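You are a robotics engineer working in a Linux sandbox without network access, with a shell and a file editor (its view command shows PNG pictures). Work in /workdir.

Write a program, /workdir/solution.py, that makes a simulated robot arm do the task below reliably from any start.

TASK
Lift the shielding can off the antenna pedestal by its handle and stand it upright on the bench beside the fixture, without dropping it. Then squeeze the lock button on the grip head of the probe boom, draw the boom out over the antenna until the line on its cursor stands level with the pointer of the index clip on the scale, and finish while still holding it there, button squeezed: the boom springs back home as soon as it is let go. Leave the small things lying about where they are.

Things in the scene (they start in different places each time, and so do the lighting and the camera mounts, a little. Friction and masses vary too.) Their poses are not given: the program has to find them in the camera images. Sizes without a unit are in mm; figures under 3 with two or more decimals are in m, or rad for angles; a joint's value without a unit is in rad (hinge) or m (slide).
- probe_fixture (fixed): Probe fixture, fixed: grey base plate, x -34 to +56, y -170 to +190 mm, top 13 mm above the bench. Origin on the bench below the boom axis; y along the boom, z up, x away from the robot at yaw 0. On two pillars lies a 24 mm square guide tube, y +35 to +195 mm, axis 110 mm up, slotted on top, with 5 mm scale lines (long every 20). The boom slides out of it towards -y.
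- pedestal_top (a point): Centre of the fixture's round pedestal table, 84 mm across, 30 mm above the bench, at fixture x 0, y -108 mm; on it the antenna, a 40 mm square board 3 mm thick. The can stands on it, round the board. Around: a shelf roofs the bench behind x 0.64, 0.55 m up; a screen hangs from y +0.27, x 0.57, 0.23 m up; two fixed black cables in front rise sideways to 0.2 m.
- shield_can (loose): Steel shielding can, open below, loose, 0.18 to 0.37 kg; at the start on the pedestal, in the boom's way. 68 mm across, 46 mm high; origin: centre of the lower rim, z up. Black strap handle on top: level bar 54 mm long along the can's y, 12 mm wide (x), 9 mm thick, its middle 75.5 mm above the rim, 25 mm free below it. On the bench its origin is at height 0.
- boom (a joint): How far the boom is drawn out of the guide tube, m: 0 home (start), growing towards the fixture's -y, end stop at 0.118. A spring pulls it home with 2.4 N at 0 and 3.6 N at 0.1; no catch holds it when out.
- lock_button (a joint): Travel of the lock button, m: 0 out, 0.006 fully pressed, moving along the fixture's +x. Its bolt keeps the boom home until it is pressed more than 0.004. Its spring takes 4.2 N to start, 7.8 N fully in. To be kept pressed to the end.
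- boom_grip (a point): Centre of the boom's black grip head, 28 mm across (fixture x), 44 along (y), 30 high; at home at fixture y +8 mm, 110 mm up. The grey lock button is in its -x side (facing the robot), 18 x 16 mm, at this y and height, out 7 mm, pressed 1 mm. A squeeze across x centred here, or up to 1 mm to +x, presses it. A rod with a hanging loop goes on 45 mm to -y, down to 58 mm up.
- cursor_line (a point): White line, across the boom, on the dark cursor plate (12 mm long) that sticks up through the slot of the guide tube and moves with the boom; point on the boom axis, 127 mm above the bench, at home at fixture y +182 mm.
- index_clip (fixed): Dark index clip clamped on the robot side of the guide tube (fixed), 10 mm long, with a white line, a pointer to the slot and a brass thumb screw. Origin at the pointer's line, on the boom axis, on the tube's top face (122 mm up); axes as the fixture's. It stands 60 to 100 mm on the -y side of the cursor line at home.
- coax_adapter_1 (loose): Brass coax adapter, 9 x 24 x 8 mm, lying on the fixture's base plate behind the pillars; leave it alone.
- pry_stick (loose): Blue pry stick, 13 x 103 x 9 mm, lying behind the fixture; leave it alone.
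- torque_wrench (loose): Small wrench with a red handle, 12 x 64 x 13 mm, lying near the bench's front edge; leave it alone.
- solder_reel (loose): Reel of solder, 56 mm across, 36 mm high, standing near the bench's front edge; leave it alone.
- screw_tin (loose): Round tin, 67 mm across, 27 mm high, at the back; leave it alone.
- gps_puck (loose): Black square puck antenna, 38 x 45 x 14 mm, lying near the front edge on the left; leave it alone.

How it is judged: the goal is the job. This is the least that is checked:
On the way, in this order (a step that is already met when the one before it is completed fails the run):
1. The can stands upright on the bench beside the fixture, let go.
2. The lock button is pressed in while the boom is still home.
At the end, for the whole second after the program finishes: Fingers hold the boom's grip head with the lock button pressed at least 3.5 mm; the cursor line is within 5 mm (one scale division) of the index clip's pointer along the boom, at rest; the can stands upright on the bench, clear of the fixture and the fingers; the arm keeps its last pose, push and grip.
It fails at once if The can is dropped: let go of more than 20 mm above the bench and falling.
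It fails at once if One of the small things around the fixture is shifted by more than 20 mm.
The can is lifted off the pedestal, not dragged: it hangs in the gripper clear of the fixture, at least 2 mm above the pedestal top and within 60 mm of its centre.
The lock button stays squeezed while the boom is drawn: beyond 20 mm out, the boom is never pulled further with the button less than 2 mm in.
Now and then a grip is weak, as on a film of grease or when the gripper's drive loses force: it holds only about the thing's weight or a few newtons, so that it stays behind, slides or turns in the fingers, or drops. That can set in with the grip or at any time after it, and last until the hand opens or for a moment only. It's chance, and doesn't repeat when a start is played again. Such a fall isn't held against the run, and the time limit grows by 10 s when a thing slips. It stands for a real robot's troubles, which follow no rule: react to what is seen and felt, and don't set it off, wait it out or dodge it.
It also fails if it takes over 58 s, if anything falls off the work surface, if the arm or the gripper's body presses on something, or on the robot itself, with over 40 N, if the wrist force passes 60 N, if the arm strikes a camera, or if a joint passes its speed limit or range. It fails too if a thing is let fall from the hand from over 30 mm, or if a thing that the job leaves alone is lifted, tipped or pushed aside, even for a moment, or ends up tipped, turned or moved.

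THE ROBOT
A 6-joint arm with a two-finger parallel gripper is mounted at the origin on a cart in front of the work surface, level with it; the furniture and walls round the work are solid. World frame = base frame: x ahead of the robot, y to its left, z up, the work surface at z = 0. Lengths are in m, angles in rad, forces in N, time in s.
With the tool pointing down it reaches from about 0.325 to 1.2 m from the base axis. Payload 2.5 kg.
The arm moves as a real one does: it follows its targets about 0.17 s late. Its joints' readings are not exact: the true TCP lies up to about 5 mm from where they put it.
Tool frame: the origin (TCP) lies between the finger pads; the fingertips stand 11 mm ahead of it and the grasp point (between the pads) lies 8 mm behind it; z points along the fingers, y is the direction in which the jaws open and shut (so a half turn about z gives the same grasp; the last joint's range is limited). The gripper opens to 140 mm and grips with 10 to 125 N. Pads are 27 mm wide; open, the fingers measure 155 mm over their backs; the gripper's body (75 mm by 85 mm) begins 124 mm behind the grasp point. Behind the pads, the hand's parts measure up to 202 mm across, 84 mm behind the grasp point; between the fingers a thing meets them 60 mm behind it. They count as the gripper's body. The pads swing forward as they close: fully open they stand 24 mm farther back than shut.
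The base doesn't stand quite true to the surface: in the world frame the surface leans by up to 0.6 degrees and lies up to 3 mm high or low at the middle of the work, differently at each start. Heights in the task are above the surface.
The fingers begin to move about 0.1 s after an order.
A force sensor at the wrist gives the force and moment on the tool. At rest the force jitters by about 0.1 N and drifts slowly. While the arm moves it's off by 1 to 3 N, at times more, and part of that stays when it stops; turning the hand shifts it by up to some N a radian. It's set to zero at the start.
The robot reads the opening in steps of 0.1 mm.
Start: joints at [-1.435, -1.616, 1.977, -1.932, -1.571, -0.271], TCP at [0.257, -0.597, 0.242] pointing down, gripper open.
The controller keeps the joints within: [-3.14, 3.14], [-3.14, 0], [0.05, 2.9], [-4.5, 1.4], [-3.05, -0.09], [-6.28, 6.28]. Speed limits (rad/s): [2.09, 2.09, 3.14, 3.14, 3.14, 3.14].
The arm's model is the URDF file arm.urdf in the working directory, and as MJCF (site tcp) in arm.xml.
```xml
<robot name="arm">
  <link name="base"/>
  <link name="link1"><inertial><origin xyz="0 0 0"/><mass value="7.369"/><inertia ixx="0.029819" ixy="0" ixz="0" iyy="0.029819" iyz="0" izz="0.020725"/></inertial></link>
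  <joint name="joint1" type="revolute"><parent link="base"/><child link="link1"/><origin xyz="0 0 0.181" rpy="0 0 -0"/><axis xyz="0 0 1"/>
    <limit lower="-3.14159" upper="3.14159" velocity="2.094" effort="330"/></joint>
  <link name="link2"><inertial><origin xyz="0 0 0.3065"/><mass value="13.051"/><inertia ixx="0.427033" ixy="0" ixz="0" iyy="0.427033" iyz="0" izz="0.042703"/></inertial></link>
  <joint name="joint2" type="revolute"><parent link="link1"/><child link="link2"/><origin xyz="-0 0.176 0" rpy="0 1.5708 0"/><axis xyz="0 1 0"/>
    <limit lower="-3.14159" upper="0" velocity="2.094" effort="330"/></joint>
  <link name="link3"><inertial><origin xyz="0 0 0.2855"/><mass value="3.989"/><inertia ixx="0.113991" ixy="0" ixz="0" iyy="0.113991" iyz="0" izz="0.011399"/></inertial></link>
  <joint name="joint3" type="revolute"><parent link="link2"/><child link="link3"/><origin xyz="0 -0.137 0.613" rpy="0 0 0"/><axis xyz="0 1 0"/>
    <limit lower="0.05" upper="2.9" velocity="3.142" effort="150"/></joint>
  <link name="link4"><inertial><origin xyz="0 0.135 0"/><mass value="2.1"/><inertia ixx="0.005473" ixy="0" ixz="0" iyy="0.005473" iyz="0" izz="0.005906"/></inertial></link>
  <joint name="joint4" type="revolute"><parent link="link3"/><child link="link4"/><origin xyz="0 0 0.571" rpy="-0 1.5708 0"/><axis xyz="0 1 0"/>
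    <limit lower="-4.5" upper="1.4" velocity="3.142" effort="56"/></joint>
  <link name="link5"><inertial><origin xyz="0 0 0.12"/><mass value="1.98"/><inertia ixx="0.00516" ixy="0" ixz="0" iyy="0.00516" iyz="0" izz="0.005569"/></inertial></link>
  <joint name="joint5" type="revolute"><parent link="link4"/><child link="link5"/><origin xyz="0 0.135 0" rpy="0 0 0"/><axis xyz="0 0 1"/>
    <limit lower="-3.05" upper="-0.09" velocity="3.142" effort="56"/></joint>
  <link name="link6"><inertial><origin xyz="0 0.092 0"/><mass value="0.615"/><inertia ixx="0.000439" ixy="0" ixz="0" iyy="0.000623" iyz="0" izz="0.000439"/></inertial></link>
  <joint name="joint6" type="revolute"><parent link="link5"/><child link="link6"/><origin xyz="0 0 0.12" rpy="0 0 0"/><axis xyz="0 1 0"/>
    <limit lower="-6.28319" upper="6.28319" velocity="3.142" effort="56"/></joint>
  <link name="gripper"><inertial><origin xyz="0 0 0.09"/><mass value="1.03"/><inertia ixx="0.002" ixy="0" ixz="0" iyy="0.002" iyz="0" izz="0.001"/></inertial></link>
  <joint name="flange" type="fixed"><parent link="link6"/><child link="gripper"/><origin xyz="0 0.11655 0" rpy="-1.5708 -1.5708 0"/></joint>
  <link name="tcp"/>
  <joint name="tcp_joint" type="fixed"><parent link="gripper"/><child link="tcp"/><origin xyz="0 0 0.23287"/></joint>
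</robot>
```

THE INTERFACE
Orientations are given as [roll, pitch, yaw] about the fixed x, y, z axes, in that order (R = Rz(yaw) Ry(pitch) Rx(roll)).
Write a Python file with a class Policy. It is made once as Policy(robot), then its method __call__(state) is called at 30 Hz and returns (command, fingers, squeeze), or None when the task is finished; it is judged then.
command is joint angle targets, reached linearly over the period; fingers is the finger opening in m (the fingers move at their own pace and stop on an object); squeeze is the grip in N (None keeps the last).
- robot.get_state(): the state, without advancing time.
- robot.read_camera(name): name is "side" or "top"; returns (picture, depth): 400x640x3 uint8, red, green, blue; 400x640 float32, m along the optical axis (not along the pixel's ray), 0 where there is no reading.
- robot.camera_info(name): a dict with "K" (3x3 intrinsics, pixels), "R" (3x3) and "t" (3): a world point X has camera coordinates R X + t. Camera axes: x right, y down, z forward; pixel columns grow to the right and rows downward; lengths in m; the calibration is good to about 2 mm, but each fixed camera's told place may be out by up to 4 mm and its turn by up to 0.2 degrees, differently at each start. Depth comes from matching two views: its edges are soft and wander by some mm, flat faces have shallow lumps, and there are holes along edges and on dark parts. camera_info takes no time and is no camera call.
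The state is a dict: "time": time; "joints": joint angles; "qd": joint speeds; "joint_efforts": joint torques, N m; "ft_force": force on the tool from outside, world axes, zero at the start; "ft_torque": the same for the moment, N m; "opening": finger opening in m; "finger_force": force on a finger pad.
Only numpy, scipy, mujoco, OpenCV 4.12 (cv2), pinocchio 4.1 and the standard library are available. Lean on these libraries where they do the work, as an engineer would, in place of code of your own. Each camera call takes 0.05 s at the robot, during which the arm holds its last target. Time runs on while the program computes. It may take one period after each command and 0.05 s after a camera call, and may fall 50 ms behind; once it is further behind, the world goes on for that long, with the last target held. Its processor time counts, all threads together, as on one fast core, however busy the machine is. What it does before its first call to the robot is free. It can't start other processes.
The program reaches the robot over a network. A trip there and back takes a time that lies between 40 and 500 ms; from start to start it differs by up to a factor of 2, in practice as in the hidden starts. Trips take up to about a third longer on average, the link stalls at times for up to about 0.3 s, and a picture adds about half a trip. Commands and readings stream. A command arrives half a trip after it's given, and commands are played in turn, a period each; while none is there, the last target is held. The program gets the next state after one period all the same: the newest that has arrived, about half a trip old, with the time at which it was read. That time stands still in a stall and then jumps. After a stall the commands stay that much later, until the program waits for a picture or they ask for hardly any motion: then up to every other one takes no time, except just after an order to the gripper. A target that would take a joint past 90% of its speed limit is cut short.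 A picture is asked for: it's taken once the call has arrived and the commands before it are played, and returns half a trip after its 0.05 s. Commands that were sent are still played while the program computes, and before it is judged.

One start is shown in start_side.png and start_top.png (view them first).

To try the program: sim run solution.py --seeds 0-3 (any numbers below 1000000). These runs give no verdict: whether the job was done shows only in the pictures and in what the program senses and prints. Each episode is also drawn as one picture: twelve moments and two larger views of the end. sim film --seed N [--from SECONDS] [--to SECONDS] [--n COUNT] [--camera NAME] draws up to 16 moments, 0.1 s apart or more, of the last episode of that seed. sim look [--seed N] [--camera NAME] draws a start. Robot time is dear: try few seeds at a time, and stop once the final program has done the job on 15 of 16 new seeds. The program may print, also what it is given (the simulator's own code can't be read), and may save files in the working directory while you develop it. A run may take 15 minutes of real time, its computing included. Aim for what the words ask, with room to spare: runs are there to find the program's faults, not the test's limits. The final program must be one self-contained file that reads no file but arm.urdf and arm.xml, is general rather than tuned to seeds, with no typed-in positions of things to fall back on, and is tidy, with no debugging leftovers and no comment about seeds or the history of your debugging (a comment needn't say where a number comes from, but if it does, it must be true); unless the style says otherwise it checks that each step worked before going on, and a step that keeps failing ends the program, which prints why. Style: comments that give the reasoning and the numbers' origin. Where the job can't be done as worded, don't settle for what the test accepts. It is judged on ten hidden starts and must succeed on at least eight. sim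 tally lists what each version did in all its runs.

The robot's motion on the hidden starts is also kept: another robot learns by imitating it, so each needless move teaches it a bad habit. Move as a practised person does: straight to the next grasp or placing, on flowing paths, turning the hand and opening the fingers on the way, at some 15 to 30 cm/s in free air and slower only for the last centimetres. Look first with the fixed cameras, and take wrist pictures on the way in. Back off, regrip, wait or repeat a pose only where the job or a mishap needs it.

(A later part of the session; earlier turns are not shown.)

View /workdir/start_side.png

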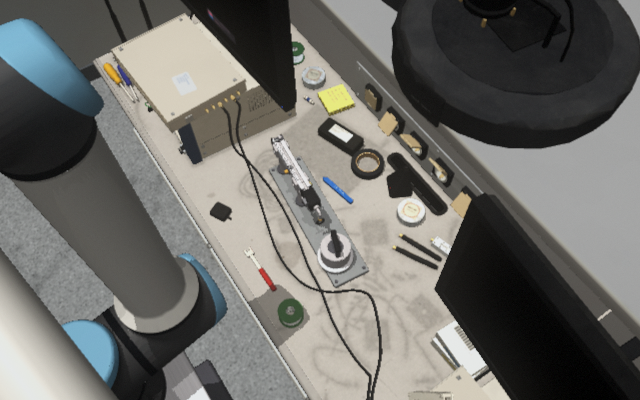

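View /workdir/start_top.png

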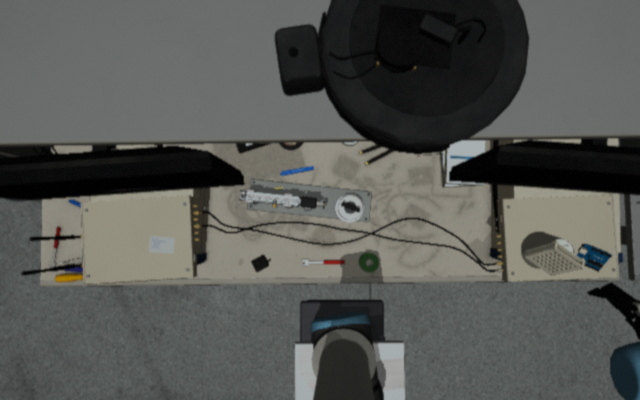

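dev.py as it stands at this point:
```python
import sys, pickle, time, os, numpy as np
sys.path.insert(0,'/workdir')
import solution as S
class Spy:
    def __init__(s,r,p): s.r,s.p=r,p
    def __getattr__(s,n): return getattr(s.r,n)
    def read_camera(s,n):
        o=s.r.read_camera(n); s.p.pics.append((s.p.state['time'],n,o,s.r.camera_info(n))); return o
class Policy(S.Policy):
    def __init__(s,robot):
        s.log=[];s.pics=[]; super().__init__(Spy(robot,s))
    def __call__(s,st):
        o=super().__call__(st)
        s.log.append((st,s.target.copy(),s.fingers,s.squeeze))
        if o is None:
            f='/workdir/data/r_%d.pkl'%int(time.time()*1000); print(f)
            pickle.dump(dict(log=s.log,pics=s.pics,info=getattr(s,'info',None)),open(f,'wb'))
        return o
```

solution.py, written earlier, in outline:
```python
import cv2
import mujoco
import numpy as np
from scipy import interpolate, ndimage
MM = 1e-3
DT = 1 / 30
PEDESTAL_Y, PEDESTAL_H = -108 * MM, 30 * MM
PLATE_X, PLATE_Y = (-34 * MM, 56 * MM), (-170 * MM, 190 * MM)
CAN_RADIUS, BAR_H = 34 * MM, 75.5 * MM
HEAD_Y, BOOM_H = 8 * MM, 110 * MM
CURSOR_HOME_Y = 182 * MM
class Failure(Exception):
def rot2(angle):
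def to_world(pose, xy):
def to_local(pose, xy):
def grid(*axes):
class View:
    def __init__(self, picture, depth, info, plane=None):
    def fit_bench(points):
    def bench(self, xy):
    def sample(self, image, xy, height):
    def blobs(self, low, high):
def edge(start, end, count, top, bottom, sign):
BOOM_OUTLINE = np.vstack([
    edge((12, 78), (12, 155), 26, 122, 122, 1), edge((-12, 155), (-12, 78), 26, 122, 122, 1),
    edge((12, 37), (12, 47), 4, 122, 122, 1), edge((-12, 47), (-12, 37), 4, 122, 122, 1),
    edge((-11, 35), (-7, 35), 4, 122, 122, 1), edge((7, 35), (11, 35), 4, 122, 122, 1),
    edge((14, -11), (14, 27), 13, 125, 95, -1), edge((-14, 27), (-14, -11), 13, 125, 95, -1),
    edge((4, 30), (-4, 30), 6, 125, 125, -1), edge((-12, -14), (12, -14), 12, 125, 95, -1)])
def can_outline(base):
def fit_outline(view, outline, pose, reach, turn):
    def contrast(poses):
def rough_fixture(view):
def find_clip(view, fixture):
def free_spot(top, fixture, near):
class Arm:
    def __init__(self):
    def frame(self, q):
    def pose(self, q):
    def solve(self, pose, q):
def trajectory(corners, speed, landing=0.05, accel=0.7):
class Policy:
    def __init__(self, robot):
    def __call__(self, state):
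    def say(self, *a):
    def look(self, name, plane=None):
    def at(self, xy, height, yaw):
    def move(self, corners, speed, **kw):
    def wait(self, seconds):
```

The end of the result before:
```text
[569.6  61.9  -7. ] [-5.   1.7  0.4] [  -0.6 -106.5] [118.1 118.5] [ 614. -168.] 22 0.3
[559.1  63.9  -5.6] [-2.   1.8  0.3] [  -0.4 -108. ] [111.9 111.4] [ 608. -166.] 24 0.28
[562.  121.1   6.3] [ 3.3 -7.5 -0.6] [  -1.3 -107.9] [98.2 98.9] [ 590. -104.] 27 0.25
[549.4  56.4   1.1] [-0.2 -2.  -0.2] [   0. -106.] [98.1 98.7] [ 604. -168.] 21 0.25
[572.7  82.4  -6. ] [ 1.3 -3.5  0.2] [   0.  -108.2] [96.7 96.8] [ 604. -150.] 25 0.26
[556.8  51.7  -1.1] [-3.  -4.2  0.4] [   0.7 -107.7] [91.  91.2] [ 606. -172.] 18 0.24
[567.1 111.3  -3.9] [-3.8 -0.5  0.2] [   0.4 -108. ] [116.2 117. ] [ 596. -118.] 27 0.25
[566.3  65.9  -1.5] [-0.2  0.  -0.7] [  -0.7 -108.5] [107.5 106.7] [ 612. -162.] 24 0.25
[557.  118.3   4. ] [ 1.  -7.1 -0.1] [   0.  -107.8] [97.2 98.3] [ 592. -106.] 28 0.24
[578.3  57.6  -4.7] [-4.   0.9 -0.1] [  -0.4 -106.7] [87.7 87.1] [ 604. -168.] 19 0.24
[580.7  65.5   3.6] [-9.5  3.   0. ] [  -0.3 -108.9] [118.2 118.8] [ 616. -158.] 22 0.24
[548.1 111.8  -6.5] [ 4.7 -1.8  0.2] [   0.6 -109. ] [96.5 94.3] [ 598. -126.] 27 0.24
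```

```bash
cd /workdir; sim run dev.py --seeds 0-1; cat > show.py <<'E'
import sys,pickle,numpy as np
from solution import *
d=pickle.load(open(sys.argv[1],'rb')); a=Arm()
t0,t1,k=float(sys.argv[2]),float(sys.argv[3]),int(sys.argv[4])
np.set_printoptions(suppress=True,linewidth=200,formatter={'float':lambda x:'%7.2f'%x})
for st,tg,f,sq in d['log'][::k]:
    if t0<=st['time']<=t1:
        p=a.pose(st['joints'])
        print('%5.2f'%st['time'],tg[:3]*1e3,(p-tg)[:3]*1e3,st['ft_force'],'%5.1f %5.1f | %3.0f %d'%(st['opening']*1e3,st['finger_force'],f*1e3,sq))
E
```

```text
seed 0: ran (19.1 s, 0.12 s of it while the program computed)
  peaks (forces smoothed over 0.04 s; joint_speed as a share of its limit): {'wrist_N': 25.12, 'joint_speed': 0.37}
  printed:
     0.00 [ 0.56961622  0.06193454 -0.12136437] [ 0.56441622  0.06393454 -0.11782657] [ 0.55367793 -0.04274481  0.07569445] 0.118059546945001 0.11847268173027631 [ 0.61180666 -0.16692113] 0.021999999999999686
     3.76 close
     4.95 lift
     6.98 feel
     8.32 open
    11.32 squeeze
    12.65 centre
    15.75 draw
    17.52 done
    /workdir/data/r_1799222900274.pkl
seed 1: ran (19.72 s, 0.12 s of it while the program computed)
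  peaks (forces smoothed over 0.04 s; joint_speed as a share of its limit): {'wrist_N': 23.9, 'joint_speed': 0.38}
  printed:
     0.00 [0.56197121 0.12108159 0.10943199] [0.56527121 0.11393159 0.09753212] [0.57347736 0.01009207 0.27266729] 0.09823695372915293 0.09860298987095527 [ 0.59031029 -0.10773778] 0.02734717104492157
     3.93 close
     5.12 lift
     7.06 feel
     8.83 open
    11.73 squeeze
    13.06 centre
    16.16 draw
    18.15 done
    /workdir/data/r_1799222907714.pkl
seed 0 drawn, picture: /workdir/pics/film_14_0.png
seed 1 drawn, picture: /workdir/pics/film_14_1.png
2 run
```

View /workdir/pics/film_14_0.png

```bash
cd /workdir; python show.py data/r_1799222900274.pkl 3 19 3
```

```bash
cd /workdir; python show.py data/r_1799222907714.pkl 3.5 19 3
```

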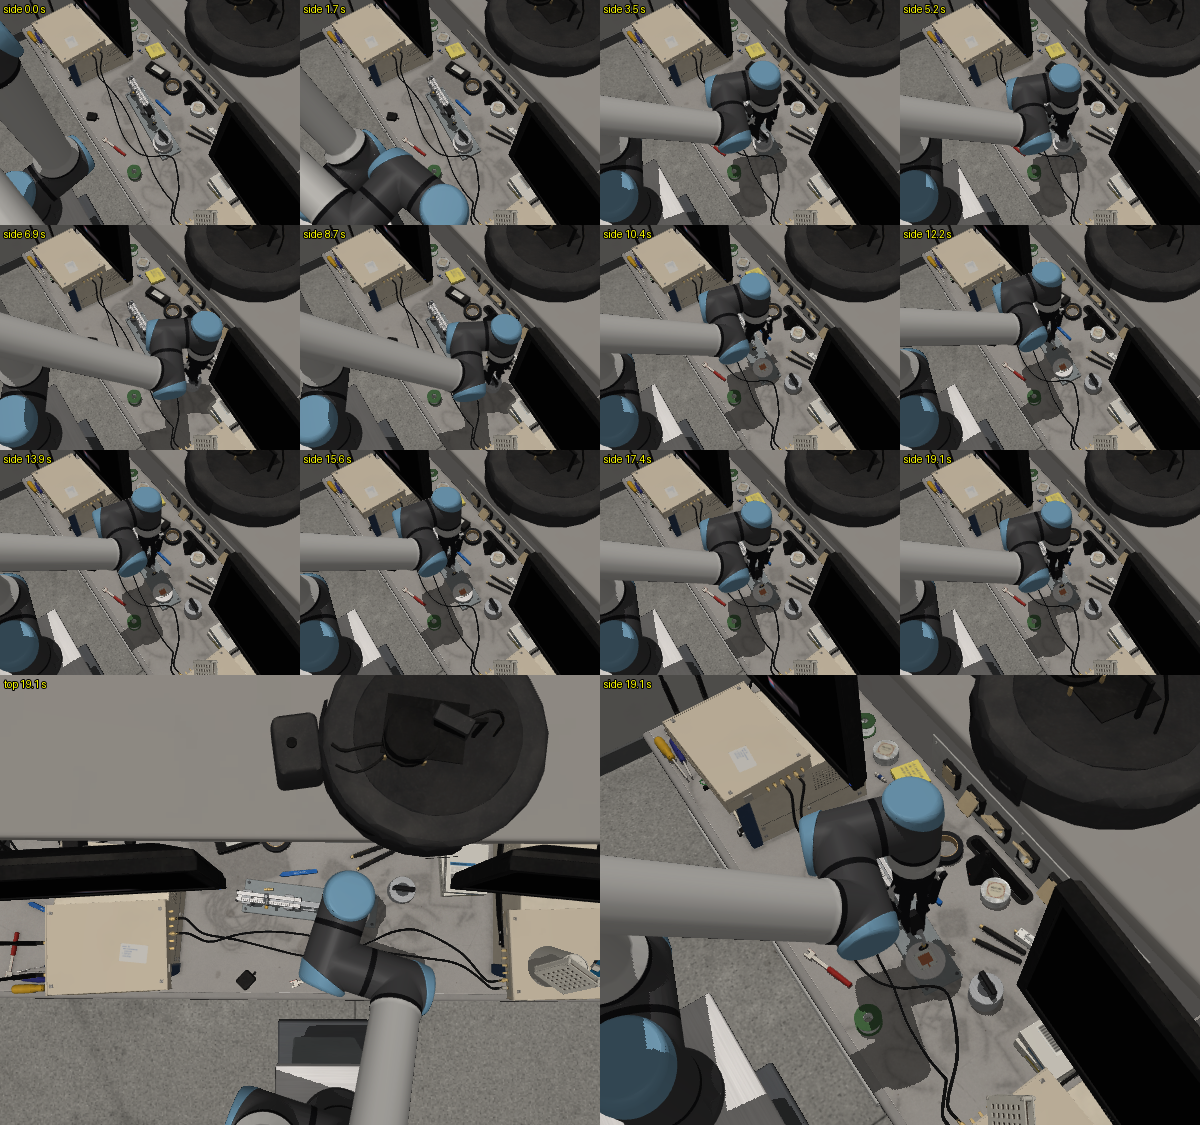

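```text
 3.06 [ 547.91  -43.90  130.78] [ -40.90  -11.02   42.06] [   0.75    0.33    1.08]  55.0   0.0 |  55 20
 3.15 [ 551.65  -43.15  119.33] [ -27.37   -6.92   40.60] [   1.35    0.25   -0.02]  55.0   0.0 |  55 20
 3.25 [ 552.86  -42.91  112.79] [ -14.58   -3.65   31.35] [   1.40   -0.08    0.07]  55.0   0.0 |  55 20
 3.35 [ 553.39  -42.80  107.79] [  -6.93   -1.68   22.13] [   0.82   -0.49   -0.35]  55.0   0.0 |  55 20
 3.46 [ 553.63  -42.75  103.14] [  -2.99   -0.64   15.88] [   0.54    0.19   -0.24]  55.0   0.0 |  55 20
 3.55 [ 553.68  -42.74  100.88] [  -1.40   -0.29   11.84] [   0.65   -0.32   -0.37]  55.0   0.0 |  55 20
 3.65 [ 553.68  -42.74  100.69] [  -0.54   -0.11    6.64] [   0.21   -0.10   -0.42]  55.0   0.0 |  55 20
 3.76 [ 553.68  -42.74  100.69] [  -0.25   -0.00    2.48] [   0.37   -0.11   -0.32]  55.0   0.0 |   0 20
 3.85 [ 553.68  -42.74  100.69] [  -0.14    0.02    0.87] [   0.30   -0.14   -0.13]  55.0   0.0 |   0 20
 3.95 [ 553.68  -42.74  100.69] [  -0.06    0.01    0.26] [   0.33   -0.03   -0.18]  45.1   0.0 |   0 20
 4.04 [ 553.68  -42.74  100.69] [  -0.02    0.01    0.08] [   0.38    0.04    0.06]  22.2   0.0 |   0 20
 4.15 [ 553.68  -42.74  100.69] [  -0.03    0.00    0.01] [  -0.51    0.00    0.35]  10.8  23.0 |   0 20
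 4.25 [ 553.68  -42.74  100.69] [  -0.02   -0.01    0.00] [  -0.25   -0.01    0.46]  10.8  23.0 |   0 20
 4.35 [ 553.68  -42.74  100.69] [  -0.03   -0.01   -0.00] [  -0.27   -0.22    0.60]  10.8  23.0 |   0 20
 4.45 [ 553.68  -42.74  100.69] [  -0.03    0.00   -0.01] [  -0.29    0.02    0.50]  10.8  23.0 |   0 20
 4.56 [ 553.68  -42.74  100.69] [  -0.02   -0.00    0.00] [  -0.11    0.07    0.49]  10.8  23.0 |   0 20
 4.65 [ 553.68  -42.74  100.69] [  -0.03   -0.01   -0.01] [  -0.16    0.10    0.44]  10.8  23.0 |   0 20
 4.76 [ 553.68  -42.74  100.69] [  -0.03    0.00   -0.01] [  -0.28   -0.07    0.29]  10.8  23.0 |   0 20
 4.85 [ 553.68  -42.74  100.69] [  -0.02    0.01    0.00] [  -0.25   -0.26    0.41]  10.8  23.0 |   0 20
 4.95 [ 553.68  -42.74  100.79] [  -0.02    0.00   -0.10] [  -0.20    0.05    0.46]  10.8  23.0 |   0 20
 5.05 [ 553.69  -42.77  103.05] [  -0.04    0.02   -2.36] [  -0.48   -0.09    0.61]  10.8  23.0 |   0 20
 5.15 [ 553.84  -43.09  111.16] [  -0.24    0.37  -10.38] [   0.22   -0.08   -2.20]  10.8  22.7 |   0 20
 5.26 [ 554.60  -44.72  124.34] [  -1.24    2.07  -21.86] [   0.35   -0.29   -3.07]  10.8  22.7 |   0 20
 5.36 [ 556.49  -48.76  135.73] [  -3.08    5.82  -27.35] [   0.13    0.27   -3.01]  10.8  22.7 |   0 20
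 5.45 [ 559.48  -55.14  140.22] [  -5.42   11.06  -22.43] [  -0.07    0.22   -2.44]  10.8  22.7 |   0 20
 5.55 [ 564.22  -65.26  140.69] [  -8.51   18.16  -11.93] [   0.16    0.45   -0.94]  10.8  22.7 |   0 20
 5.65 [ 570.39  -78.44  140.69] [ -12.11   26.13   -4.64] [  -0.34    0.62   -1.25]  10.8  22.7 |   0 20
 5.76 [ 576.75  -92.03  140.69] [ -14.30   30.68   -1.45] [   0.14    0.19   -1.96]  10.8  22.7 |   0 20
 5.86 [ 583.11 -105.61  140.69] [ -15.34   32.90   -0.56] [   0.27    0.05   -2.24]  10.8  22.7 |   0 20
 5.95 [ 589.46 -119.19  140.45] [ -16.20   34.74   -0.03] [   1.01   -0.01   -1.99]  10.8  22.7 |   0 20
 6.04 [ 595.72 -132.55  138.38] [ -16.74   35.91    2.13] [   0.76   -0.19   -2.02]  10.8  22.7 |   0 20
 6.15 [ 601.50 -144.90  132.66] [ -15.67   33.62    7.67] [   0.31   -0.01   -1.88]  10.8  22.7 |   0 20
 6.25 [ 606.16 -154.85  122.86] [ -13.99   30.15   16.09] [  -0.09   -0.35   -1.63]  10.8  22.7 |   0 20
 6.35 [ 609.28 -161.51  110.05] [ -11.10   24.07   24.84] [   0.35   -0.50   -1.11]  10.8  22.7 |   0 20
 6.45 [ 610.90 -164.98   97.49] [  -7.56   16.53   29.78] [   0.57   -0.40   -1.79]  10.8  22.7 |   0 20
 6.55 [ 611.47 -166.21   89.37] [  -4.29    9.45   27.03] [   0.14   -1.28   -2.21]  10.8  22.7 |   0 20
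 6.66 [ 611.67 -166.63   84.15] [  -2.07    4.35   19.36] [   1.33   -0.52   -2.67]  10.8  22.7 |   0 20
 6.75 [ 611.77 -166.85   79.18] [  -1.18    2.21   15.55] [   0.66   -0.46   -2.52]  10.8  22.7 |   0 20
 6.85 [ 611.80 -166.92   75.68] [  -0.67    1.04   12.00] [   1.01   -0.40   -2.16]  10.8  22.7 |   0 20
 6.95 [ 611.81 -166.92   74.84] [  -0.39    0.48    7.29] [   0.36   -0.18   -2.19]  10.8  22.7 |   0 20
 7.05 [ 611.81 -166.92   74.04] [  -0.31    0.27    3.88] [   0.56   -0.54   -2.50]  10.8  22.7 |   0 20
 7.15 [ 611.81 -166.92   73.24] [  -0.29    0.19    2.42] [   0.42   -0.08   -2.40]  10.8  22.7 |   0 20
 7.24 [ 611.81 -166.92   72.44] [  -0.22    0.15    2.11] [   0.71   -0.01   -2.49]  10.8  22.7 |   0 20
 7.35 [ 611.81 -166.92   71.64] [  -0.19    0.11    1.90] [   0.75    0.06   -2.07]  10.8  22.7 |   0 20
 7.45 [ 611.81 -166.92   70.84] [  -0.19    0.11    1.88] [   0.66   -0.21   -2.23]  10.8  22.7 |   0 20
 7.55 [ 611.81 -166.92   70.04] [  -0.18    0.11    1.87] [   0.61   -0.12   -2.13]  10.8  22.7 |   0 20
 7.66 [ 611.81 -166.92   69.24] [  -0.18    0.11    1.79] [   0.60   -0.00   -2.36]  10.8  22.7 |   0 20
 7.75 [ 611.81 -166.92   68.44] [  -0.18    0.11    1.86] [   0.45   -0.06   -2.44]  10.8  22.7 |   0 20
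 7.85 [ 611.81 -166.92   68.17] [   0.10   -0.05    1.64] [  -1.10    0.76    8.10]  10.8  23.7 |   0 20
 7.95 [ 611.81 -166.92   68.17] [   0.64   -0.36    1.52] [  -2.78    1.88   17.84]  10.8  24.7 |   0 20
 8.05 [ 611.81 -166.92   68.17] [   0.98   -0.55    1.47] [  -3.39    2.34   21.14]  10.8  25.0 |   0 20
 8.15 [ 611.81 -166.92   68.17] [   1.10   -0.63    1.47] [  -3.65    2.38   22.29]  10.8  25.1 |   0 20
 8.26 [ 611.81 -166.92   68.17] [   1.13   -0.66    1.46] [  -3.38    2.26   22.59]  10.8  25.1 |   0 20
 8.36 [ 611.81 -166.92   68.17] [   1.16   -0.67    1.47] [  -3.74    2.12   22.58]  10.8  25.1 |  40 20
 8.45 [ 611.81 -166.92   68.17] [   1.15   -0.67    1.46] [  -3.68    2.42   22.88]  10.8  25.1 |  40 20
 8.55 [ 611.81 -166.92   68.17] [   0.30   -0.18    0.46] [   0.20   -0.05   -0.53]  27.0   0.0 |  40 20
 8.65 [ 611.81 -166.92   68.17] [   0.01   -0.01    0.05] [   0.59   -0.38   -0.14]  40.0   0.0 |  40 20
 8.75 [ 611.81 -166.92   68.17] [  -0.01   -0.01    0.00] [   0.45   -0.20   -0.14]  40.0   0.0 |  40 20
 8.86 [ 611.80 -166.92   68.59] [   0.00   -0.01   -0.41] [   0.57   -0.25   -0.12]  40.0   0.0 |  40 20
 8.96 [ 611.69 -166.72   72.47] [   0.12   -0.21   -4.28] [   0.76   -0.19    0.02]  40.0   0.0 |  40 20
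 9.05 [ 610.63 -164.95   82.57] [   1.10   -1.91  -14.03] [   0.38   -0.41   -0.41]  40.0   0.0 |  40 20
 9.15 [ 607.11 -159.08   95.65] [   4.45   -7.52  -24.50] [   0.75   -0.39   -0.74]  40.0   0.0 |  40 20
 9.25 [ 600.38 -147.83  106.19] [  10.38  -17.54  -27.93] [   0.76   -0.71   -0.59]  40.0   0.0 |  40 20
 9.35 [ 590.54 -131.38  112.45] [  17.89  -29.90  -23.40] [   1.32   -1.07   -0.26]  40.0   0.0 |  40 20
 9.44 [ 579.47 -112.63  114.59] [  24.56  -41.01  -15.46] [   0.81   -0.82    1.22]  40.0   0.0 |  40 20
 9.56 [ 569.05  -93.27  114.79] [  25.71  -44.66   -6.29] [   0.85   -0.16    0.60]  40.0   0.0 |  75 20
 9.65 [ 560.40  -73.12  114.11] [  26.92  -52.27   -1.81] [   1.20   -1.42    0.62]  40.0   0.0 |  75 20
 9.75 [ 555.39  -53.03  112.11] [  23.24  -57.06    1.99] [   0.47   -1.17    0.29]  54.1   0.0 |  75 20
 9.85 [ 555.36  -34.65  109.18] [  14.11  -57.26    5.30] [   0.30   -0.52    0.65]  74.6   0.0 |  75 20
 9.95 [ 557.71  -14.50  106.89] [   4.14  -57.84    6.78] [  -0.30    0.13   -0.01]  75.0   0.0 |  75 20
10.05 [ 560.33    7.28  105.69] [  -2.60  -60.39    6.04] [  -0.24    0.36   -0.24]  75.0   0.0 |  75 20
10.15 [ 562.86   28.32  105.11] [  -5.74  -62.25    4.11] [   0.21    0.11   -0.66]  75.0   0.0 |  75 20
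10.25 [ 564.86   45.00  104.91] [  -6.26  -58.55    2.33] [  -0.60   -0.18    0.06]  75.0   0.0 |  75 20
10.35 [ 566.07   55.05  104.87] [  -5.23  -47.53    1.12] [   0.51   -0.75   -0.54]  75.0   0.0 |  75 20
10.45 [ 566.76   60.78  104.87] [  -3.69  -33.63    0.46] [   0.37    0.89   -0.45]  75.0   0.0 |  75 20
10.55 [ 567.35   65.74  104.89] [  -2.58  -23.15    0.14] [   0.94    0.54    0.22]  75.0   0.0 |  75 20
10.65 [ 567.82   69.61  104.91] [  -1.90  -16.68    0.01] [   0.86    0.01    0.37]  75.0   0.0 |  75 20
10.75 [ 567.97   70.85  104.92] [  -1.27  -10.95   -0.01] [   0.20   -0.28    0.29]  75.0   0.0 |  75 20
10.86 [ 567.97   70.88  104.92] [  -0.61   -5.33   -0.01] [   0.43   -0.17   -0.00]  75.0   0.0 |  75 20
10.95 [ 567.97   70.88  104.92] [  -0.26   -2.28    0.00] [   0.67   -0.03   -0.07]  75.0   0.0 |  75 20
11.05 [ 567.97   70.88  104.92] [  -0.09   -0.75   -0.00] [   0.71   -0.06   -0.07]  75.0   0.0 |  75 20
11.15 [ 567.97   70.88  104.92] [  -0.04   -0.23   -0.01] [   0.45   -0.22   -0.35]  75.0   0.0 |  75 20
11.25 [ 567.97   70.88  104.92] [  -0.02   -0.08    0.00] [   0.49   -0.36   -0.19]  75.0   0.0 |  75 20
11.48 [ 567.97   70.88  104.92] [   0.00   -0.00    0.00] [   0.35   -0.22   -0.21]  75.0   0.0 |   0 15
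11.58 [ 567.97   70.88  104.92] [   0.01   -0.00    0.01] [   0.48   -0.43   -0.19]  75.0   0.0 |   0 15
11.68 [ 567.97   70.88  104.92] [  -0.00   -0.01    0.00] [   0.54   -0.17   -0.10]  56.9   0.0 |   0 15
11.78 [ 567.97   70.88  104.92] [  -0.21    0.04   -0.04] [  -7.15    0.58    7.14]  32.0   3.9 |   0 15
11.88 [ 567.97   70.88  104.92] [  -0.72    0.13   -0.03] [ -16.51    1.28   17.46]  27.7  15.1 |   0 15
11.99 [ 567.97   70.88  104.92] [  -0.74    0.14   -0.04] [ -15.98    1.41   17.43]  27.7  15.2 |   0 15
12.09 [ 567.97   70.88  104.92] [  -0.73    0.14   -0.04] [ -15.83    1.35   17.39]  27.7  15.2 |   0 15
12.18 [ 567.97   70.88  104.92] [  -0.73    0.14   -0.03] [ -16.08    1.38   17.32]  27.7  15.2 |   0 15
12.28 [ 567.97   70.88  104.92] [  -0.72    0.13   -0.04] [ -15.99    1.18   17.19]  27.7  15.2 |   0 15
12.38 [ 567.97   70.88  104.92] [  -0.73    0.13   -0.04] [ -16.02    1.54   17.29]  27.7  15.2 |   0 15
12.48 [ 567.97   70.88  104.92] [  -0.72    0.14   -0.04] [ -15.95    1.26   17.32]  27.7  15.2 |   0 15
12.58 [ 567.97   70.88  104.92] [  -0.73    0.13   -0.04] [ -15.96    1.28   17.24]  27.7  15.2 |   0 15
12.68 [ 567.76   70.90  104.92] [  -0.52    0.11   -0.04] [ -15.97    1.33   17.12]  27.7  15.2 |   0 15
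12.79 [ 567.43   70.94  104.92] [  -0.20    0.07   -0.04] [ -15.68    1.41   17.01]  27.7  15.2 |   0 15
12.88 [ 567.14   70.98  104.92] [   0.04    0.02   -0.02] [ -13.42    1.07   14.86]  27.7  15.7 |   0 15
12.98 [ 566.92   71.00  104.92] [   0.16   -0.00    0.00] [  -9.57    0.65   11.10]  27.7  16.4 |   0 15
13.07 [ 566.78   71.02  104.92] [   0.21   -0.01    0.02] [  -5.60    0.21    7.14]  27.7  17.2 |   0 15
13.18 [ 566.71   71.03  104.92] [   0.18   -0.03    0.05] [  -2.12   -0.03    3.95]  27.7  17.9 |   0 15
13.28 [ 566.70   71.03  104.92] [   0.13   -0.04    0.04] [   0.17   -0.55    1.89]  27.7  18.4 |   0 15
13.38 [ 566.72   71.03  104.92] [   0.09   -0.03    0.06] [   1.58   -0.47    0.50]  27.7  18.6 |   0 15
13.48 [ 566.75   71.02  104.92] [   0.05   -0.04    0.07] [   1.92   -0.45    0.15]  27.7  18.8 |   0 15
13.58 [ 566.79   71.02  104.92] [   0.01   -0.04    0.05] [   1.90   -0.46    0.38]  27.7  18.7 |   0 15
13.68 [ 566.82   71.02  104.92] [  -0.01   -0.02    0.06] [   1.69   -0.37    0.66]  27.7  18.7 |   0 15
13.78 [ 566.83   71.01  104.92] [  -0.02   -0.02    0.05] [   1.09   -0.30    1.10]  27.7  18.6 |   0 15
13.88 [ 566.84   71.01  104.92] [  -0.01   -0.03    0.05] [   0.85   -0.54    1.18]  27.7  18.5 |   0 15
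13.98 [ 566.85   71.01  104.92] [  -0.01   -0.02    0.04] [   0.45   -0.46    1.79]  27.7  18.4 |   0 15
14.08 [ 566.84   71.01  104.92] [  -0.01   -0.02    0.05] [   0.18   -0.45    1.94]  27.7  18.4 |   0 15
14.18 [ 566.84   71.01  104.92] [  -0.01   -0.02    0.04] [   0.23   -0.45    1.99]  27.7  18.4 |   0 15
14.28 [ 566.84   71.01  104.92] [  -0.00   -0.02    0.04] [  -0.01   -0.35    1.92]  27.7  18.4 |   0 15
14.38 [ 566.84   71.01  104.92] [   0.00   -0.02    0.04] [   0.03   -0.44    1.74]  27.7  18.4 |   0 15
14.48 [ 566.83   71.01  104.92] [   0.01   -0.01    0.04] [   0.13   -0.38    1.86]  27.7  18.4 |   0 15
14.59 [ 566.83   71.01  104.92] [   0.02   -0.02    0.07] [   0.25   -0.22    1.64]  27.7  18.4 |   0 15
14.68 [ 566.83   71.01  104.92] [   0.01   -0.01    0.05] [   0.18   -0.31    1.72]  27.7  18.4 |   0 15
14.78 [ 566.83   71.01  104.92] [   0.01   -0.02    0.05] [   0.22   -0.40    1.78]  27.7  18.4 |   0 15
14.88 [ 566.83   71.01  104.92] [   0.00   -0.02    0.04] [   0.34   -0.39    1.77]  27.7  18.4 |   0 15
14.98 [ 566.83   71.01  104.92] [   0.00   -0.03    0.04] [   0.25   -0.36    1.78]  27.7  18.4 |   0 15
15.08 [ 566.83   71.01  104.92] [   0.00   -0.02    0.05] [   0.17   -0.19    1.82]  27.7  18.4 |   0 15
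15.18 [ 566.83   71.01  104.92] [   0.00   -0.03    0.05] [   0.18   -0.30    1.82]  27.7  18.4 |   0 40
15.28 [ 566.83   71.01  104.92] [   0.11   -0.04    0.16] [   0.33   -0.14    3.20]  26.5  44.9 |   0 40
15.38 [ 566.83   71.01  104.92] [   0.12   -0.04    0.16] [   0.08   -0.30    3.17]  26.5  44.9 |   0 40
15.48 [ 566.83   71.01  104.92] [   0.12   -0.04    0.17] [   0.05   -0.15    3.32]  26.5  44.9 |   0 40
15.58 [ 566.83   71.01  104.92] [   0.13   -0.04    0.17] [   0.27   -0.21    3.28]  26.5  44.9 |   0 40
15.68 [ 566.83   71.01  104.92] [   0.13   -0.03    0.17] [   0.52   -0.22    3.34]  26.5  44.9 |   0 40
15.78 [ 566.79   70.63  104.91] [   0.17    0.35    0.17] [   0.40   -0.26    3.32]  26.5  44.9 |   0 40
15.88 [ 566.35   66.98  104.89] [   0.62    3.99    0.20] [   0.41   -0.24    3.19]  26.5  44.9 |   0 40
15.98 [ 565.47   59.67  104.84] [   1.45   11.05    0.23] [   1.10    3.15    3.10]  26.5  44.9 |   0 40
16.08 [ 564.52   51.72  104.79] [   2.11   16.63    0.27] [   1.28    3.16    3.14]  26.5  44.9 |   0 40
16.18 [ 563.57   43.78  104.74] [   2.44   19.25    0.30] [   0.34    3.27    4.10]  26.5  44.9 |   0 40
16.28 [ 562.61   35.84  104.69] [   2.57   20.18    0.32] [  -0.20    3.36    4.46]  26.5  45.0 |   0 40
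16.38 [ 561.65   27.97  104.64] [   2.68   21.05    0.31] [  -0.74    3.07    4.89]  26.5  45.0 |   0 40
16.48 [ 560.85   21.39  104.60] [   2.47   19.12    0.31] [  -0.21    3.45    5.13]  26.5  45.1 |   0 40
16.59 [ 560.22   16.28  104.57] [   2.30   17.66    0.31] [  -0.49    3.38    5.00]  26.5  45.1 |   0 40
16.68 [ 559.62   11.37  104.54] [   2.34   17.86    0.31] [  -0.45    3.90    5.04]  26.5  45.0 |   0 40
16.79 [ 559.22    8.12  104.52] [   1.99   15.00    0.30] [  -0.00    3.43    4.92]  26.5  45.1 |   0 40
16.88 [ 559.15    7.54  104.51] [   1.48   10.72    0.27] [   0.64    3.45    5.41]  26.5  45.0 |   0 40
16.98 [ 559.15    7.54  104.51] [   0.90    5.86    0.25] [   0.54    3.46    5.51]  26.5  45.0 |   0 40
17.08 [ 559.15    7.54  104.51] [   0.48    2.46    0.24] [   0.52    3.09    5.55]  26.5  45.0 |   0 40
17.18 [ 559.15    7.54  104.51] [   0.30    0.92    0.22] [   0.47    3.31    4.98]  26.5  45.0 |   0 40
17.28 [ 559.15    7.54  104.51] [   0.23    0.40    0.23] [   0.78    3.57    4.85]  26.5  45.0 |   0 40
17.38 [ 559.15    7.54  104.51] [   0.21    0.23    0.22] [   0.98    3.30    4.83]  26.5  45.0 |   0 40
17.48 [ 559.15    7.54  104.51] [   0.20    0.19    0.22] [   0.80    3.68    4.71]  26.5  45.0 |   0 40
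```

```text
 3.53 [ 573.21   10.04  104.72] [  -6.13   -1.45   20.68] [  -0.43    0.20   -0.81]  55.0   0.0 |  55 20
 3.63 [ 573.43   10.08  100.16] [  -2.84   -0.62   15.61] [   0.45    0.09   -0.88]  55.0   0.0 |  55 20
 3.72 [ 573.48   10.09   98.07] [  -1.42   -0.29   12.03] [   0.03   -0.05   -0.26]  55.0   0.0 |  55 20
 3.83 [ 573.48   10.09   97.92] [  -0.48   -0.09    5.94] [  -0.05    0.10   -0.48]  55.0   0.0 |  55 20
 3.93 [ 573.48   10.09   97.92] [  -0.24   -0.02    2.32] [  -0.41    0.11   -0.51]  55.0   0.0 |   0 20
 4.03 [ 573.48   10.09   97.92] [  -0.13    0.01    0.72] [  -0.11   -0.14   -0.16]  55.0   0.0 |   0 20
 4.12 [ 573.48   10.09   97.92] [  -0.06    0.01    0.24] [  -0.25   -0.06   -0.24]  45.1   0.0 |   0 20
 4.23 [ 573.48   10.09   97.92] [  -0.02    0.00    0.06] [  -0.04   -0.25    0.14]  18.0   0.0 |   0 20
 4.33 [ 573.48   10.09   97.92] [   0.11   -0.03    0.13] [  -0.11    0.18    1.75]  10.9  21.8 |   0 20
 4.42 [ 573.48   10.09   97.92] [   0.12   -0.04    0.14] [  -0.31   -0.06    2.10]  10.9  21.8 |   0 20
 4.53 [ 573.48   10.09   97.92] [   0.12   -0.04    0.13] [  -0.11    0.25    1.81]  10.9  21.8 |   0 20
 4.62 [ 573.48   10.09   97.92] [   0.12   -0.03    0.13] [  -0.26    0.04    1.81]  10.9  21.8 |   0 20
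 4.73 [ 573.48   10.09   97.92] [   0.12   -0.04    0.14] [  -0.32   -0.03    1.75]  10.9  21.8 |   0 20
 4.83 [ 573.48   10.09   97.92] [   0.11   -0.04    0.13] [  -0.36    0.10    1.88]  10.9  21.8 |   0 20
 4.93 [ 573.48   10.09   97.92] [   0.12   -0.03    0.12] [  -0.37    0.19    1.89]  10.9  21.8 |   0 20
 5.03 [ 573.48   10.09   97.92] [   0.12   -0.04    0.12] [  -0.31    0.13    1.74]  10.9  21.8 |   0 20
 5.12 [ 573.48   10.09   98.02] [   0.12   -0.04    0.03] [  -0.28    0.04    1.91]  10.9  21.8 |   0 20
 5.23 [ 573.48   10.07  100.28] [   0.11   -0.01   -2.23] [  -0.38    0.21    1.92]  10.9  21.8 |   0 20
 5.33 [ 573.52    9.77  108.39] [  -0.01    0.31  -10.28] [   0.07   -0.20   -1.42]  10.9  21.5 |   0 20
 5.42 [ 573.75    8.21  121.59] [  -0.48    1.90  -22.07] [   0.20   -0.01   -2.40]  10.9  20.8 |   0 20
 5.53 [ 574.30    4.31  133.03] [  -1.10    5.53  -27.32] [   0.48    0.29   -1.90]  10.8  19.4 |   0 20
 5.62 [ 575.19   -1.93  137.49] [  -1.71   10.70  -22.34] [  -0.16    0.72   -1.53]  10.4  19.4 |   0 20
 5.72 [ 576.67  -12.29  137.92] [  -2.43   18.13  -11.67] [  -0.23    0.50    0.42]   0.1   0.0 |   0 20
 5.83 [ 578.70  -26.48  137.92] [  -3.61   27.22   -4.41] [  -0.21    0.45    0.67]   0.0   0.0 |   0 20
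 5.93 [ 580.82  -41.33  137.92] [  -4.48   32.83   -1.24] [  -0.14    0.65    0.05]   0.0   0.0 |   0 20
 6.03 [ 582.94  -56.18  137.88] [  -5.06   36.70   -0.35] [  -0.08    0.27   -0.05]   0.0   0.0 |   0 20
 6.12 [ 585.05  -70.88  136.54] [  -5.19   37.59    1.28] [   0.03    0.52   -0.09]   0.0   0.0 |   0 20
 6.23 [ 586.99  -84.51  131.35] [  -4.87   35.48    6.47] [  -0.28    0.69    0.03]   0.0   0.0 |   0 20
 6.33 [ 588.53  -95.28  121.51] [  -4.24   31.64   15.27] [  -0.43    0.12   -0.09]   0.0   0.0 |   0 20
 6.42 [ 589.52 -102.22  108.50] [  -3.50   26.91   25.27] [   0.00   -0.01    0.91]   0.0   0.0 |   0 20
 6.53 [ 590.03 -105.77   95.66] [  -1.98   16.51   29.49] [  -0.06   -0.32    0.51]   0.0   0.0 |   0 20
 6.62 [ 590.21 -107.03   87.27] [  -1.05    9.78   27.77] [   0.22   -0.33    0.19]   0.0   0.0 |   0 20
 6.73 [ 590.27 -107.45   81.99] [  -0.48    4.41   19.97] [  -0.38   -1.17    0.06]   0.0   0.0 |   0 20
 6.82 [ 590.30 -107.66   77.02] [  -0.34    2.31   16.58] [  -0.14   -0.15   -1.17]   0.0   0.0 |   0 20
 6.93 [ 590.31 -107.73   73.43] [  -0.17    0.88   11.85] [  -0.64    0.03   -0.30]   0.0   0.0 |   0 20
 7.03 [ 590.31 -107.74   72.53] [  -0.08    0.34    7.24] [   0.12   -0.09   -0.18]   0.0   0.0 |   0 20
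 7.12 [ 590.31 -107.74   71.73] [  -0.09    0.15    4.19] [  -0.32    0.19    0.08]   0.0   0.0 |   0 20
 7.23 [ 590.31 -107.74   70.93] [  -0.09    0.08    2.53] [  -0.19   -0.30   -0.22]   0.0   0.0 |   0 20
 7.33 [ 590.31 -107.74   70.13] [  -0.03    0.03    2.15] [  -0.31   -0.06    0.03]   0.0   0.0 |   0 20
 7.42 [ 590.31 -107.74   69.33] [  -0.02    0.01    2.10] [  -0.43   -0.21   -0.03]   0.0   0.0 |   0 20
 7.53 [ 590.31 -107.74   68.53] [  -0.01    0.01    2.00] [  -0.33   -0.09   -0.24]   0.0   0.0 |   0 20
 7.62 [ 590.31 -107.74   67.73] [  -0.01   -0.00    2.06] [  -0.18    0.15   -0.04]   0.0   0.0 |   0 20
 7.73 [ 590.31 -107.74   66.93] [   0.02    0.00    2.00] [  -0.20   -0.00    0.29]   0.0   0.0 |   0 20
 7.83 [ 590.31 -107.74   66.13] [  -0.00    0.00    1.99] [  -0.29   -0.05    0.18]   0.0   0.0 |   0 20
 7.93 [ 590.31 -107.74   65.33] [   0.00    0.00    1.99] [  -0.06   -0.06    0.27]   0.0   0.0 |   0 20
 8.03 [ 590.31 -107.74   64.53] [   0.00    0.00    1.98] [  -0.13   -0.19    0.09]   0.0   0.0 |   0 20
 8.12 [ 590.31 -107.74   63.73] [  -0.00   -0.01    2.06] [   0.19   -0.12    0.16]   0.0   0.0 |   0 20
 8.22 [ 590.31 -107.74   62.93] [   0.00    0.00    2.12] [  -0.07    0.15   -0.15]   0.0   0.0 |   0 20
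 8.33 [ 590.31 -107.74   62.40] [   0.01   -0.01    1.73] [  -0.15   -0.14    0.14]   0.0   0.0 |   0 20
 8.43 [ 590.31 -107.74   62.40] [   0.00    0.01    0.99] [  -0.25   -0.25    0.10]   0.0   0.0 |   0 20
 8.53 [ 590.31 -107.74   62.40] [  -0.01    0.01    0.32] [  -0.26   -0.12    0.17]   0.0   0.0 |   0 20
 8.63 [ 590.31 -107.74   62.40] [  -0.01   -0.00    0.11] [  -0.34   -0.02    0.22]   0.0   0.0 |   0 20
 8.72 [ 590.31 -107.74   62.40] [  -0.00    0.01    0.03] [  -0.07    0.05    0.08]   0.0   0.0 |   0 20
 8.83 [ 590.31 -107.74   62.40] [   0.00   -0.00    0.01] [  -0.34    0.02    0.33]   0.0   0.0 |  40 20
 8.93 [ 590.31 -107.74   62.40] [  -0.00   -0.00   -0.00] [  -0.42   -0.08    0.13]   0.0   0.0 |  40 20
 9.03 [ 590.31 -107.74   62.40] [   0.01   -0.02    0.01] [   0.01   -0.25    0.11]   9.9   0.0 |  40 20
 9.13 [ 590.31 -107.74   62.40] [   0.01   -0.00    0.02] [  -0.28    0.04    0.03]  34.8   0.0 |  40 20
 9.23 [ 590.31 -107.74   62.40] [  -0.00   -0.01   -0.00] [  -0.23    0.13    0.18]  40.0   0.0 |  40 20
 9.32 [ 590.31 -107.74   62.50] [  -0.01   -0.01   -0.10] [  -0.32   -0.05    0.19]  40.0   0.0 |  40 20
 9.43 [ 590.30 -107.67   64.76] [   0.01   -0.06   -2.35] [  -0.38    0.10    0.06]  40.0   0.0 |  40 20
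 9.53 [ 590.17 -106.75   72.82] [   0.11   -0.97  -10.25] [  -0.39   -0.09   -0.15]  40.0   0.0 |  40 20
 9.63 [ 589.57 -102.41   86.11] [   0.59   -5.11  -21.74] [  -0.11   -0.04   -0.79]  40.0   0.0 |  40 20
 9.73 [ 588.23  -92.70   98.60] [   1.75  -14.01  -28.30] [   0.06   -0.49   -0.71]  40.0   0.0 |  40 20
 9.82 [ 586.06  -76.99  106.73] [   3.65  -26.89  -26.93] [   0.20   -0.66   -0.08]  40.0   0.0 |  40 20
 9.93 [ 583.23  -56.43  110.35] [   5.66  -39.48  -17.85] [   0.34   -0.81    0.13]  40.0   0.0 |  40 20
10.03 [ 580.29  -34.66  111.21] [   6.99  -48.24   -9.34] [   0.23   -1.15    0.51]  40.0   0.0 |  75 20
10.12 [ 577.50  -12.86  110.66] [   7.63  -53.80   -3.48] [   0.27   -0.58    1.04]  40.0   0.0 |  75 20
10.22 [ 574.96    8.80  108.12] [   7.41  -55.14    1.78] [   0.09   -0.43    0.82]  56.1   0.0 |  75 20
10.33 [ 572.66   30.42  104.95] [   6.71  -53.65    5.43] [   0.36   -0.62    0.13]  74.9   0.0 |  75 20
10.43 [ 570.40   52.23  103.20] [   6.55  -55.67    5.86] [  -0.19   -0.22    0.48]  75.0   0.0 |  75 20
10.53 [ 568.15   73.94  102.32] [   6.32  -55.75    4.24] [  -0.37   -0.83   -0.18]  75.0   0.0 |  75 20
10.62 [ 566.16   93.05  101.92] [   5.92  -53.13    2.50] [   0.61   -0.45   -0.94]  75.0   0.0 |  75 20
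10.72 [ 564.82  105.98  101.79] [   4.99  -44.49    1.28] [  -0.44   -0.01   -0.50]  75.0   0.0 |  75 20
10.83 [ 564.08  113.11  101.75] [   3.43  -30.25    0.52] [  -0.84    1.29   -0.02]  75.0   0.0 |  75 20
10.93 [ 563.55  118.16  101.75] [   2.39  -21.23    0.22] [  -0.06    0.69    0.11]  75.0   0.0 |  75 20
11.03 [ 563.07  122.77  101.75] [   1.62  -14.75    0.07] [  -0.42    0.29    0.34]  75.0   0.0 |  75 20
11.12 [ 562.82  125.17  101.76] [   1.22  -11.32    0.02] [  -0.12    0.02    0.11]  75.0   0.0 |  75 20
11.23 [ 562.79  125.46  101.76] [   0.58   -5.42    0.01] [  -0.30    0.15    0.14]  75.0   0.0 |  75 20
11.33 [ 562.79  125.46  101.76] [   0.22   -2.13    0.00] [  -0.27    0.44   -0.01]  75.0   0.0 |  75 20
11.43 [ 562.79  125.46  101.76] [   0.07   -0.77   -0.01] [   0.11    0.15   -0.17]  75.0   0.0 |  75 20
11.53 [ 562.79  125.46  101.76] [   0.02   -0.25   -0.01] [  -0.18   -0.10   -0.18]  75.0   0.0 |  75 20
11.62 [ 562.79  125.46  101.76] [   0.01   -0.07    0.00] [  -0.11   -0.19   -0.17]  75.0   0.0 |  75 20
11.73 [ 562.79  125.46  101.76] [  -0.00   -0.02   -0.00] [  -0.07   -0.19   -0.18]  75.0   0.0 |   0 15
11.96 [ 562.79  125.46  101.76] [   0.00   -0.01    0.01] [  -0.16   -0.19    0.06]  75.0   0.0 |   0 15
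12.06 [ 562.79  125.46  101.76] [   0.01   -0.00   -0.00] [  -0.07   -0.09    0.07]  63.0   0.0 |   0 15
12.15 [ 562.79  125.46  101.76] [  -0.06   -0.01   -0.01] [  -5.75   -0.67    4.23]  40.3   2.7 |   0 15
12.26 [ 562.79  125.46  101.76] [  -0.74   -0.07   -0.07] [ -16.87   -1.62   16.72]  27.7  16.0 |   0 15
12.36 [ 562.79  125.46  101.76] [  -0.75   -0.06   -0.07] [ -16.17   -1.64   16.33]  27.7  16.2 |   0 15
12.46 [ 562.79  125.46  101.76] [  -0.76   -0.06   -0.08] [ -16.36   -2.00   16.26]  27.7  16.2 |   0 15
12.55 [ 562.79  125.46  101.76] [  -0.76   -0.06   -0.08] [ -16.21   -1.86   16.27]  27.7  16.2 |   0 15
12.66 [ 562.79  125.46  101.76] [  -0.76   -0.07   -0.07] [ -16.42   -1.93   16.24]  27.7  16.2 |   0 15
12.76 [ 562.79  125.46  101.76] [  -0.76   -0.07   -0.08] [ -16.18   -1.64   16.23]  27.7  16.2 |   0 15
12.85 [ 562.79  125.46  101.76] [  -0.76   -0.06   -0.08] [ -16.03   -1.69   16.46]  27.7  16.2 |   0 15
12.96 [ 562.79  125.46  101.76] [  -0.76   -0.06   -0.09] [ -16.18   -1.95   16.33]  27.7  16.2 |   0 15
13.06 [ 562.69  125.45  101.76] [  -0.65   -0.05   -0.08] [ -16.40   -2.02   16.32]  27.7  16.2 |   0 15
13.16 [ 562.36  125.42  101.76] [  -0.34   -0.02   -0.09] [ -16.34   -1.97   16.26]  27.7  16.2 |   0 15
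13.26 [ 562.06  125.39  101.76] [  -0.06   -0.01   -0.07] [ -14.48   -1.68   14.61]  27.7  16.5 |   0 15
13.35 [ 561.81  125.36  101.76] [   0.10   -0.02   -0.05] [ -10.88   -1.51   11.51]  27.7  17.2 |   0 15
13.45 [ 561.66  125.35  101.76] [   0.17   -0.04   -0.02] [  -6.87   -1.82    7.46]  27.7  18.0 |   0 15
13.56 [ 561.57  125.34  101.76] [   0.15   -0.04   -0.01] [  -3.13   -1.06    4.04]  27.7  18.8 |   0 15
13.66 [ 561.54  125.33  101.76] [   0.12   -0.03    0.02] [  -0.71   -0.72    1.73]  27.7  19.3 |   0 15
13.76 [ 561.54  125.33  101.76] [   0.08   -0.04    0.01] [   0.66   -0.57    0.51]  27.7  19.6 |   0 15
13.86 [ 561.57  125.34  101.76] [   0.03   -0.05    0.01] [   1.48   -0.28   -0.41]  27.7  19.7 |   0 15
13.96 [ 561.60  125.34  101.76] [  -0.00   -0.06    0.02] [   1.46   -0.44   -0.41]  27.7  19.8 |   0 15
14.05 [ 561.63  125.34  101.76] [  -0.02   -0.05    0.02] [   1.48   -0.30   -0.21]  27.7  19.7 |   0 15
14.16 [ 561.65  125.35  101.76] [  -0.04   -0.04    0.02] [   0.97   -0.36    0.38]  27.7  19.6 |   0 15
14.26 [ 561.67  125.35  101.76] [  -0.04   -0.05    0.01] [   0.50   -0.70    0.65]  27.7  19.5 |   0 15
14.35 [ 561.67  125.35  101.76] [  -0.04   -0.05    0.02] [   0.28   -0.53    0.98]  27.7  19.5 |   0 15
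14.46 [ 561.68  125.35  101.76] [  -0.03   -0.05    0.02] [  -0.08   -0.41    0.98]  27.7  19.4 |   0 15
14.55 [ 561.67  125.35  101.76] [  -0.02   -0.04    0.02] [  -0.20   -0.43    1.25]  27.7  19.4 |   0 15
14.66 [ 561.67  125.35  101.76] [  -0.03   -0.03    0.01] [  -0.29   -0.37    1.17]  27.7  19.4 |   0 15
14.75 [ 561.67  125.35  101.76] [  -0.03   -0.04    0.01] [  -0.13   -0.61    1.33]  27.7  19.4 |   0 15
14.85 [ 561.66  125.35  101.76] [  -0.01   -0.04    0.01] [  -0.34   -0.39    1.40]  27.7  19.4 |   0 15
14.95 [ 561.66  125.35  101.76] [  -0.02   -0.04    0.00] [  -0.03   -0.46    1.27]  27.7  19.4 |   0 15
15.05 [ 561.66  125.35  101.76] [  -0.02   -0.03    0.01] [  -0.27   -0.19    1.17]  27.7  19.4 |   0 15
15.15 [ 561.66  125.35  101.76] [  -0.02   -0.03    0.01] [  -0.11   -0.48    1.02]  27.7  19.4 |   0 15
15.26 [ 561.66  125.35  101.76] [  -0.01   -0.03    0.02] [   0.10   -0.42    0.98]  27.7  19.4 |   0 15
15.36 [ 561.66  125.35  101.76] [  -0.02   -0.03    0.03] [  -0.03   -0.35    1.10]  27.7  19.4 |   0 15
15.46 [ 561.66  125.35  101.76] [  -0.02   -0.04    0.02] [   0.02   -0.52    1.23]  27.7  19.4 |   0 15
15.53 [ 561.66  125.35  101.76] [  -0.04   -0.03    0.01] [  -0.03   -0.39    1.01]  27.7  19.4 |   0 40
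15.65 [ 561.66  125.35  101.76] [   0.10   -0.04    0.11] [   0.20    0.26   -2.53]  26.5  43.8 |   0 40
15.75 [ 561.66  125.35  101.76] [   0.10   -0.03    0.13] [   0.14    0.06    2.42]  26.5  44.8 |   0 40
15.86 [ 561.66  125.35  101.76] [   0.09   -0.03    0.12] [   0.22    0.14    2.53]  26.5  44.8 |   0 40
15.96 [ 561.66  125.35  101.76] [   0.11   -0.03    0.13] [   0.12   -0.01    2.67]  26.5  44.8 |   0 40
16.06 [ 561.66  125.35  101.76] [   0.11   -0.03    0.14] [   0.48   -0.08    2.38]  26.5  44.8 |   0 40
16.16 [ 561.67  125.27  101.76] [   0.09    0.05    0.13] [   0.39    0.00    2.38]  26.5  44.8 |   0 40
16.25 [ 561.91  123.05  101.75] [  -0.15    2.26    0.13] [   0.32   -0.08    2.53]  26.5  44.8 |   0 40
16.35 [ 562.58  116.62  101.73] [  -0.81    8.65    0.15] [   0.20    0.97    2.58]  26.5  44.8 |   0 40
16.46 [ 563.41  108.68  101.71] [  -1.54   15.58    0.17] [   0.11    3.49    2.75]  26.5  44.8 |   0 40
16.56 [ 564.24  100.72  101.69] [  -1.95   19.63    0.19] [  -0.33    3.67    3.02]  26.5  44.8 |   0 40
16.66 [ 565.06   92.76  101.66] [  -2.09   21.22    0.21] [  -1.14    3.45    4.53]  26.5  45.0 |   0 40
16.75 [ 565.88   84.80  101.64] [  -2.20   22.38    0.22] [  -1.83    3.65    5.67]  26.5  45.0 |   0 40
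16.86 [ 566.69   76.85  101.61] [  -2.12   21.91    0.23] [  -1.56    3.55    5.52]  26.5  45.1 |   0 40
16.96 [ 567.51   68.89  101.59] [  -2.09   21.95    0.26] [  -1.60    3.40    6.83]  26.5  45.1 |   0 40
17.05 [ 568.30   61.12  101.57] [  -2.14   22.58    0.28] [  -3.36   14.58    9.50]  26.5  45.4 |   0 40
17.16 [ 568.93   54.87  101.55] [  -1.87   20.16    0.30] [  -1.63    4.63    7.15]  26.5  45.1 |   0 40
17.26 [ 569.44   49.85  101.53] [  -1.56   17.29    0.30] [  -2.12    3.42    6.97]  26.5  45.1 |   0 40
17.36 [ 569.93   45.03  101.52] [  -1.30   15.04    0.32] [  -1.35    3.24    6.89]  26.5  45.1 |   0 40
17.45 [ 570.20   42.32  101.51] [  -1.01   12.30    0.32] [  -1.31    3.99    7.58]  26.5  45.1 |   0 40
17.52 [ 570.23   42.02  101.51] [  -0.67    9.03    0.32] [  -0.79    3.84    7.03]  26.5  45.1 |   0 40
17.66 [ 570.23   42.02  101.51] [  -0.02    3.07    0.33] [  -1.12    3.50    6.78]  26.5  45.1 |   0 40
17.76 [ 570.23   42.02  101.51] [   0.18    1.16    0.32] [  -0.55    3.80    6.57]  26.5  45.1 |   0 40
17.85 [ 570.23   42.02  101.51] [   0.24    0.51    0.32] [  -0.28    3.94    6.60]  26.5  45.0 |   0 40
17.96 [ 570.23   42.02  101.51] [   0.27    0.26    0.33] [  -0.39    4.03    6.10]  26.5  45.0 |   0 40
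18.06 [ 570.23   42.02  101.51] [   0.28    0.20    0.33] [  -0.12    3.99    6.47]  26.5  45.0 |   0 40
18.15 [ 570.23   42.02  101.51] [   0.27    0.18    0.33] [  -0.34    3.93    6.23]  26.5  45.0 |   0 40
```

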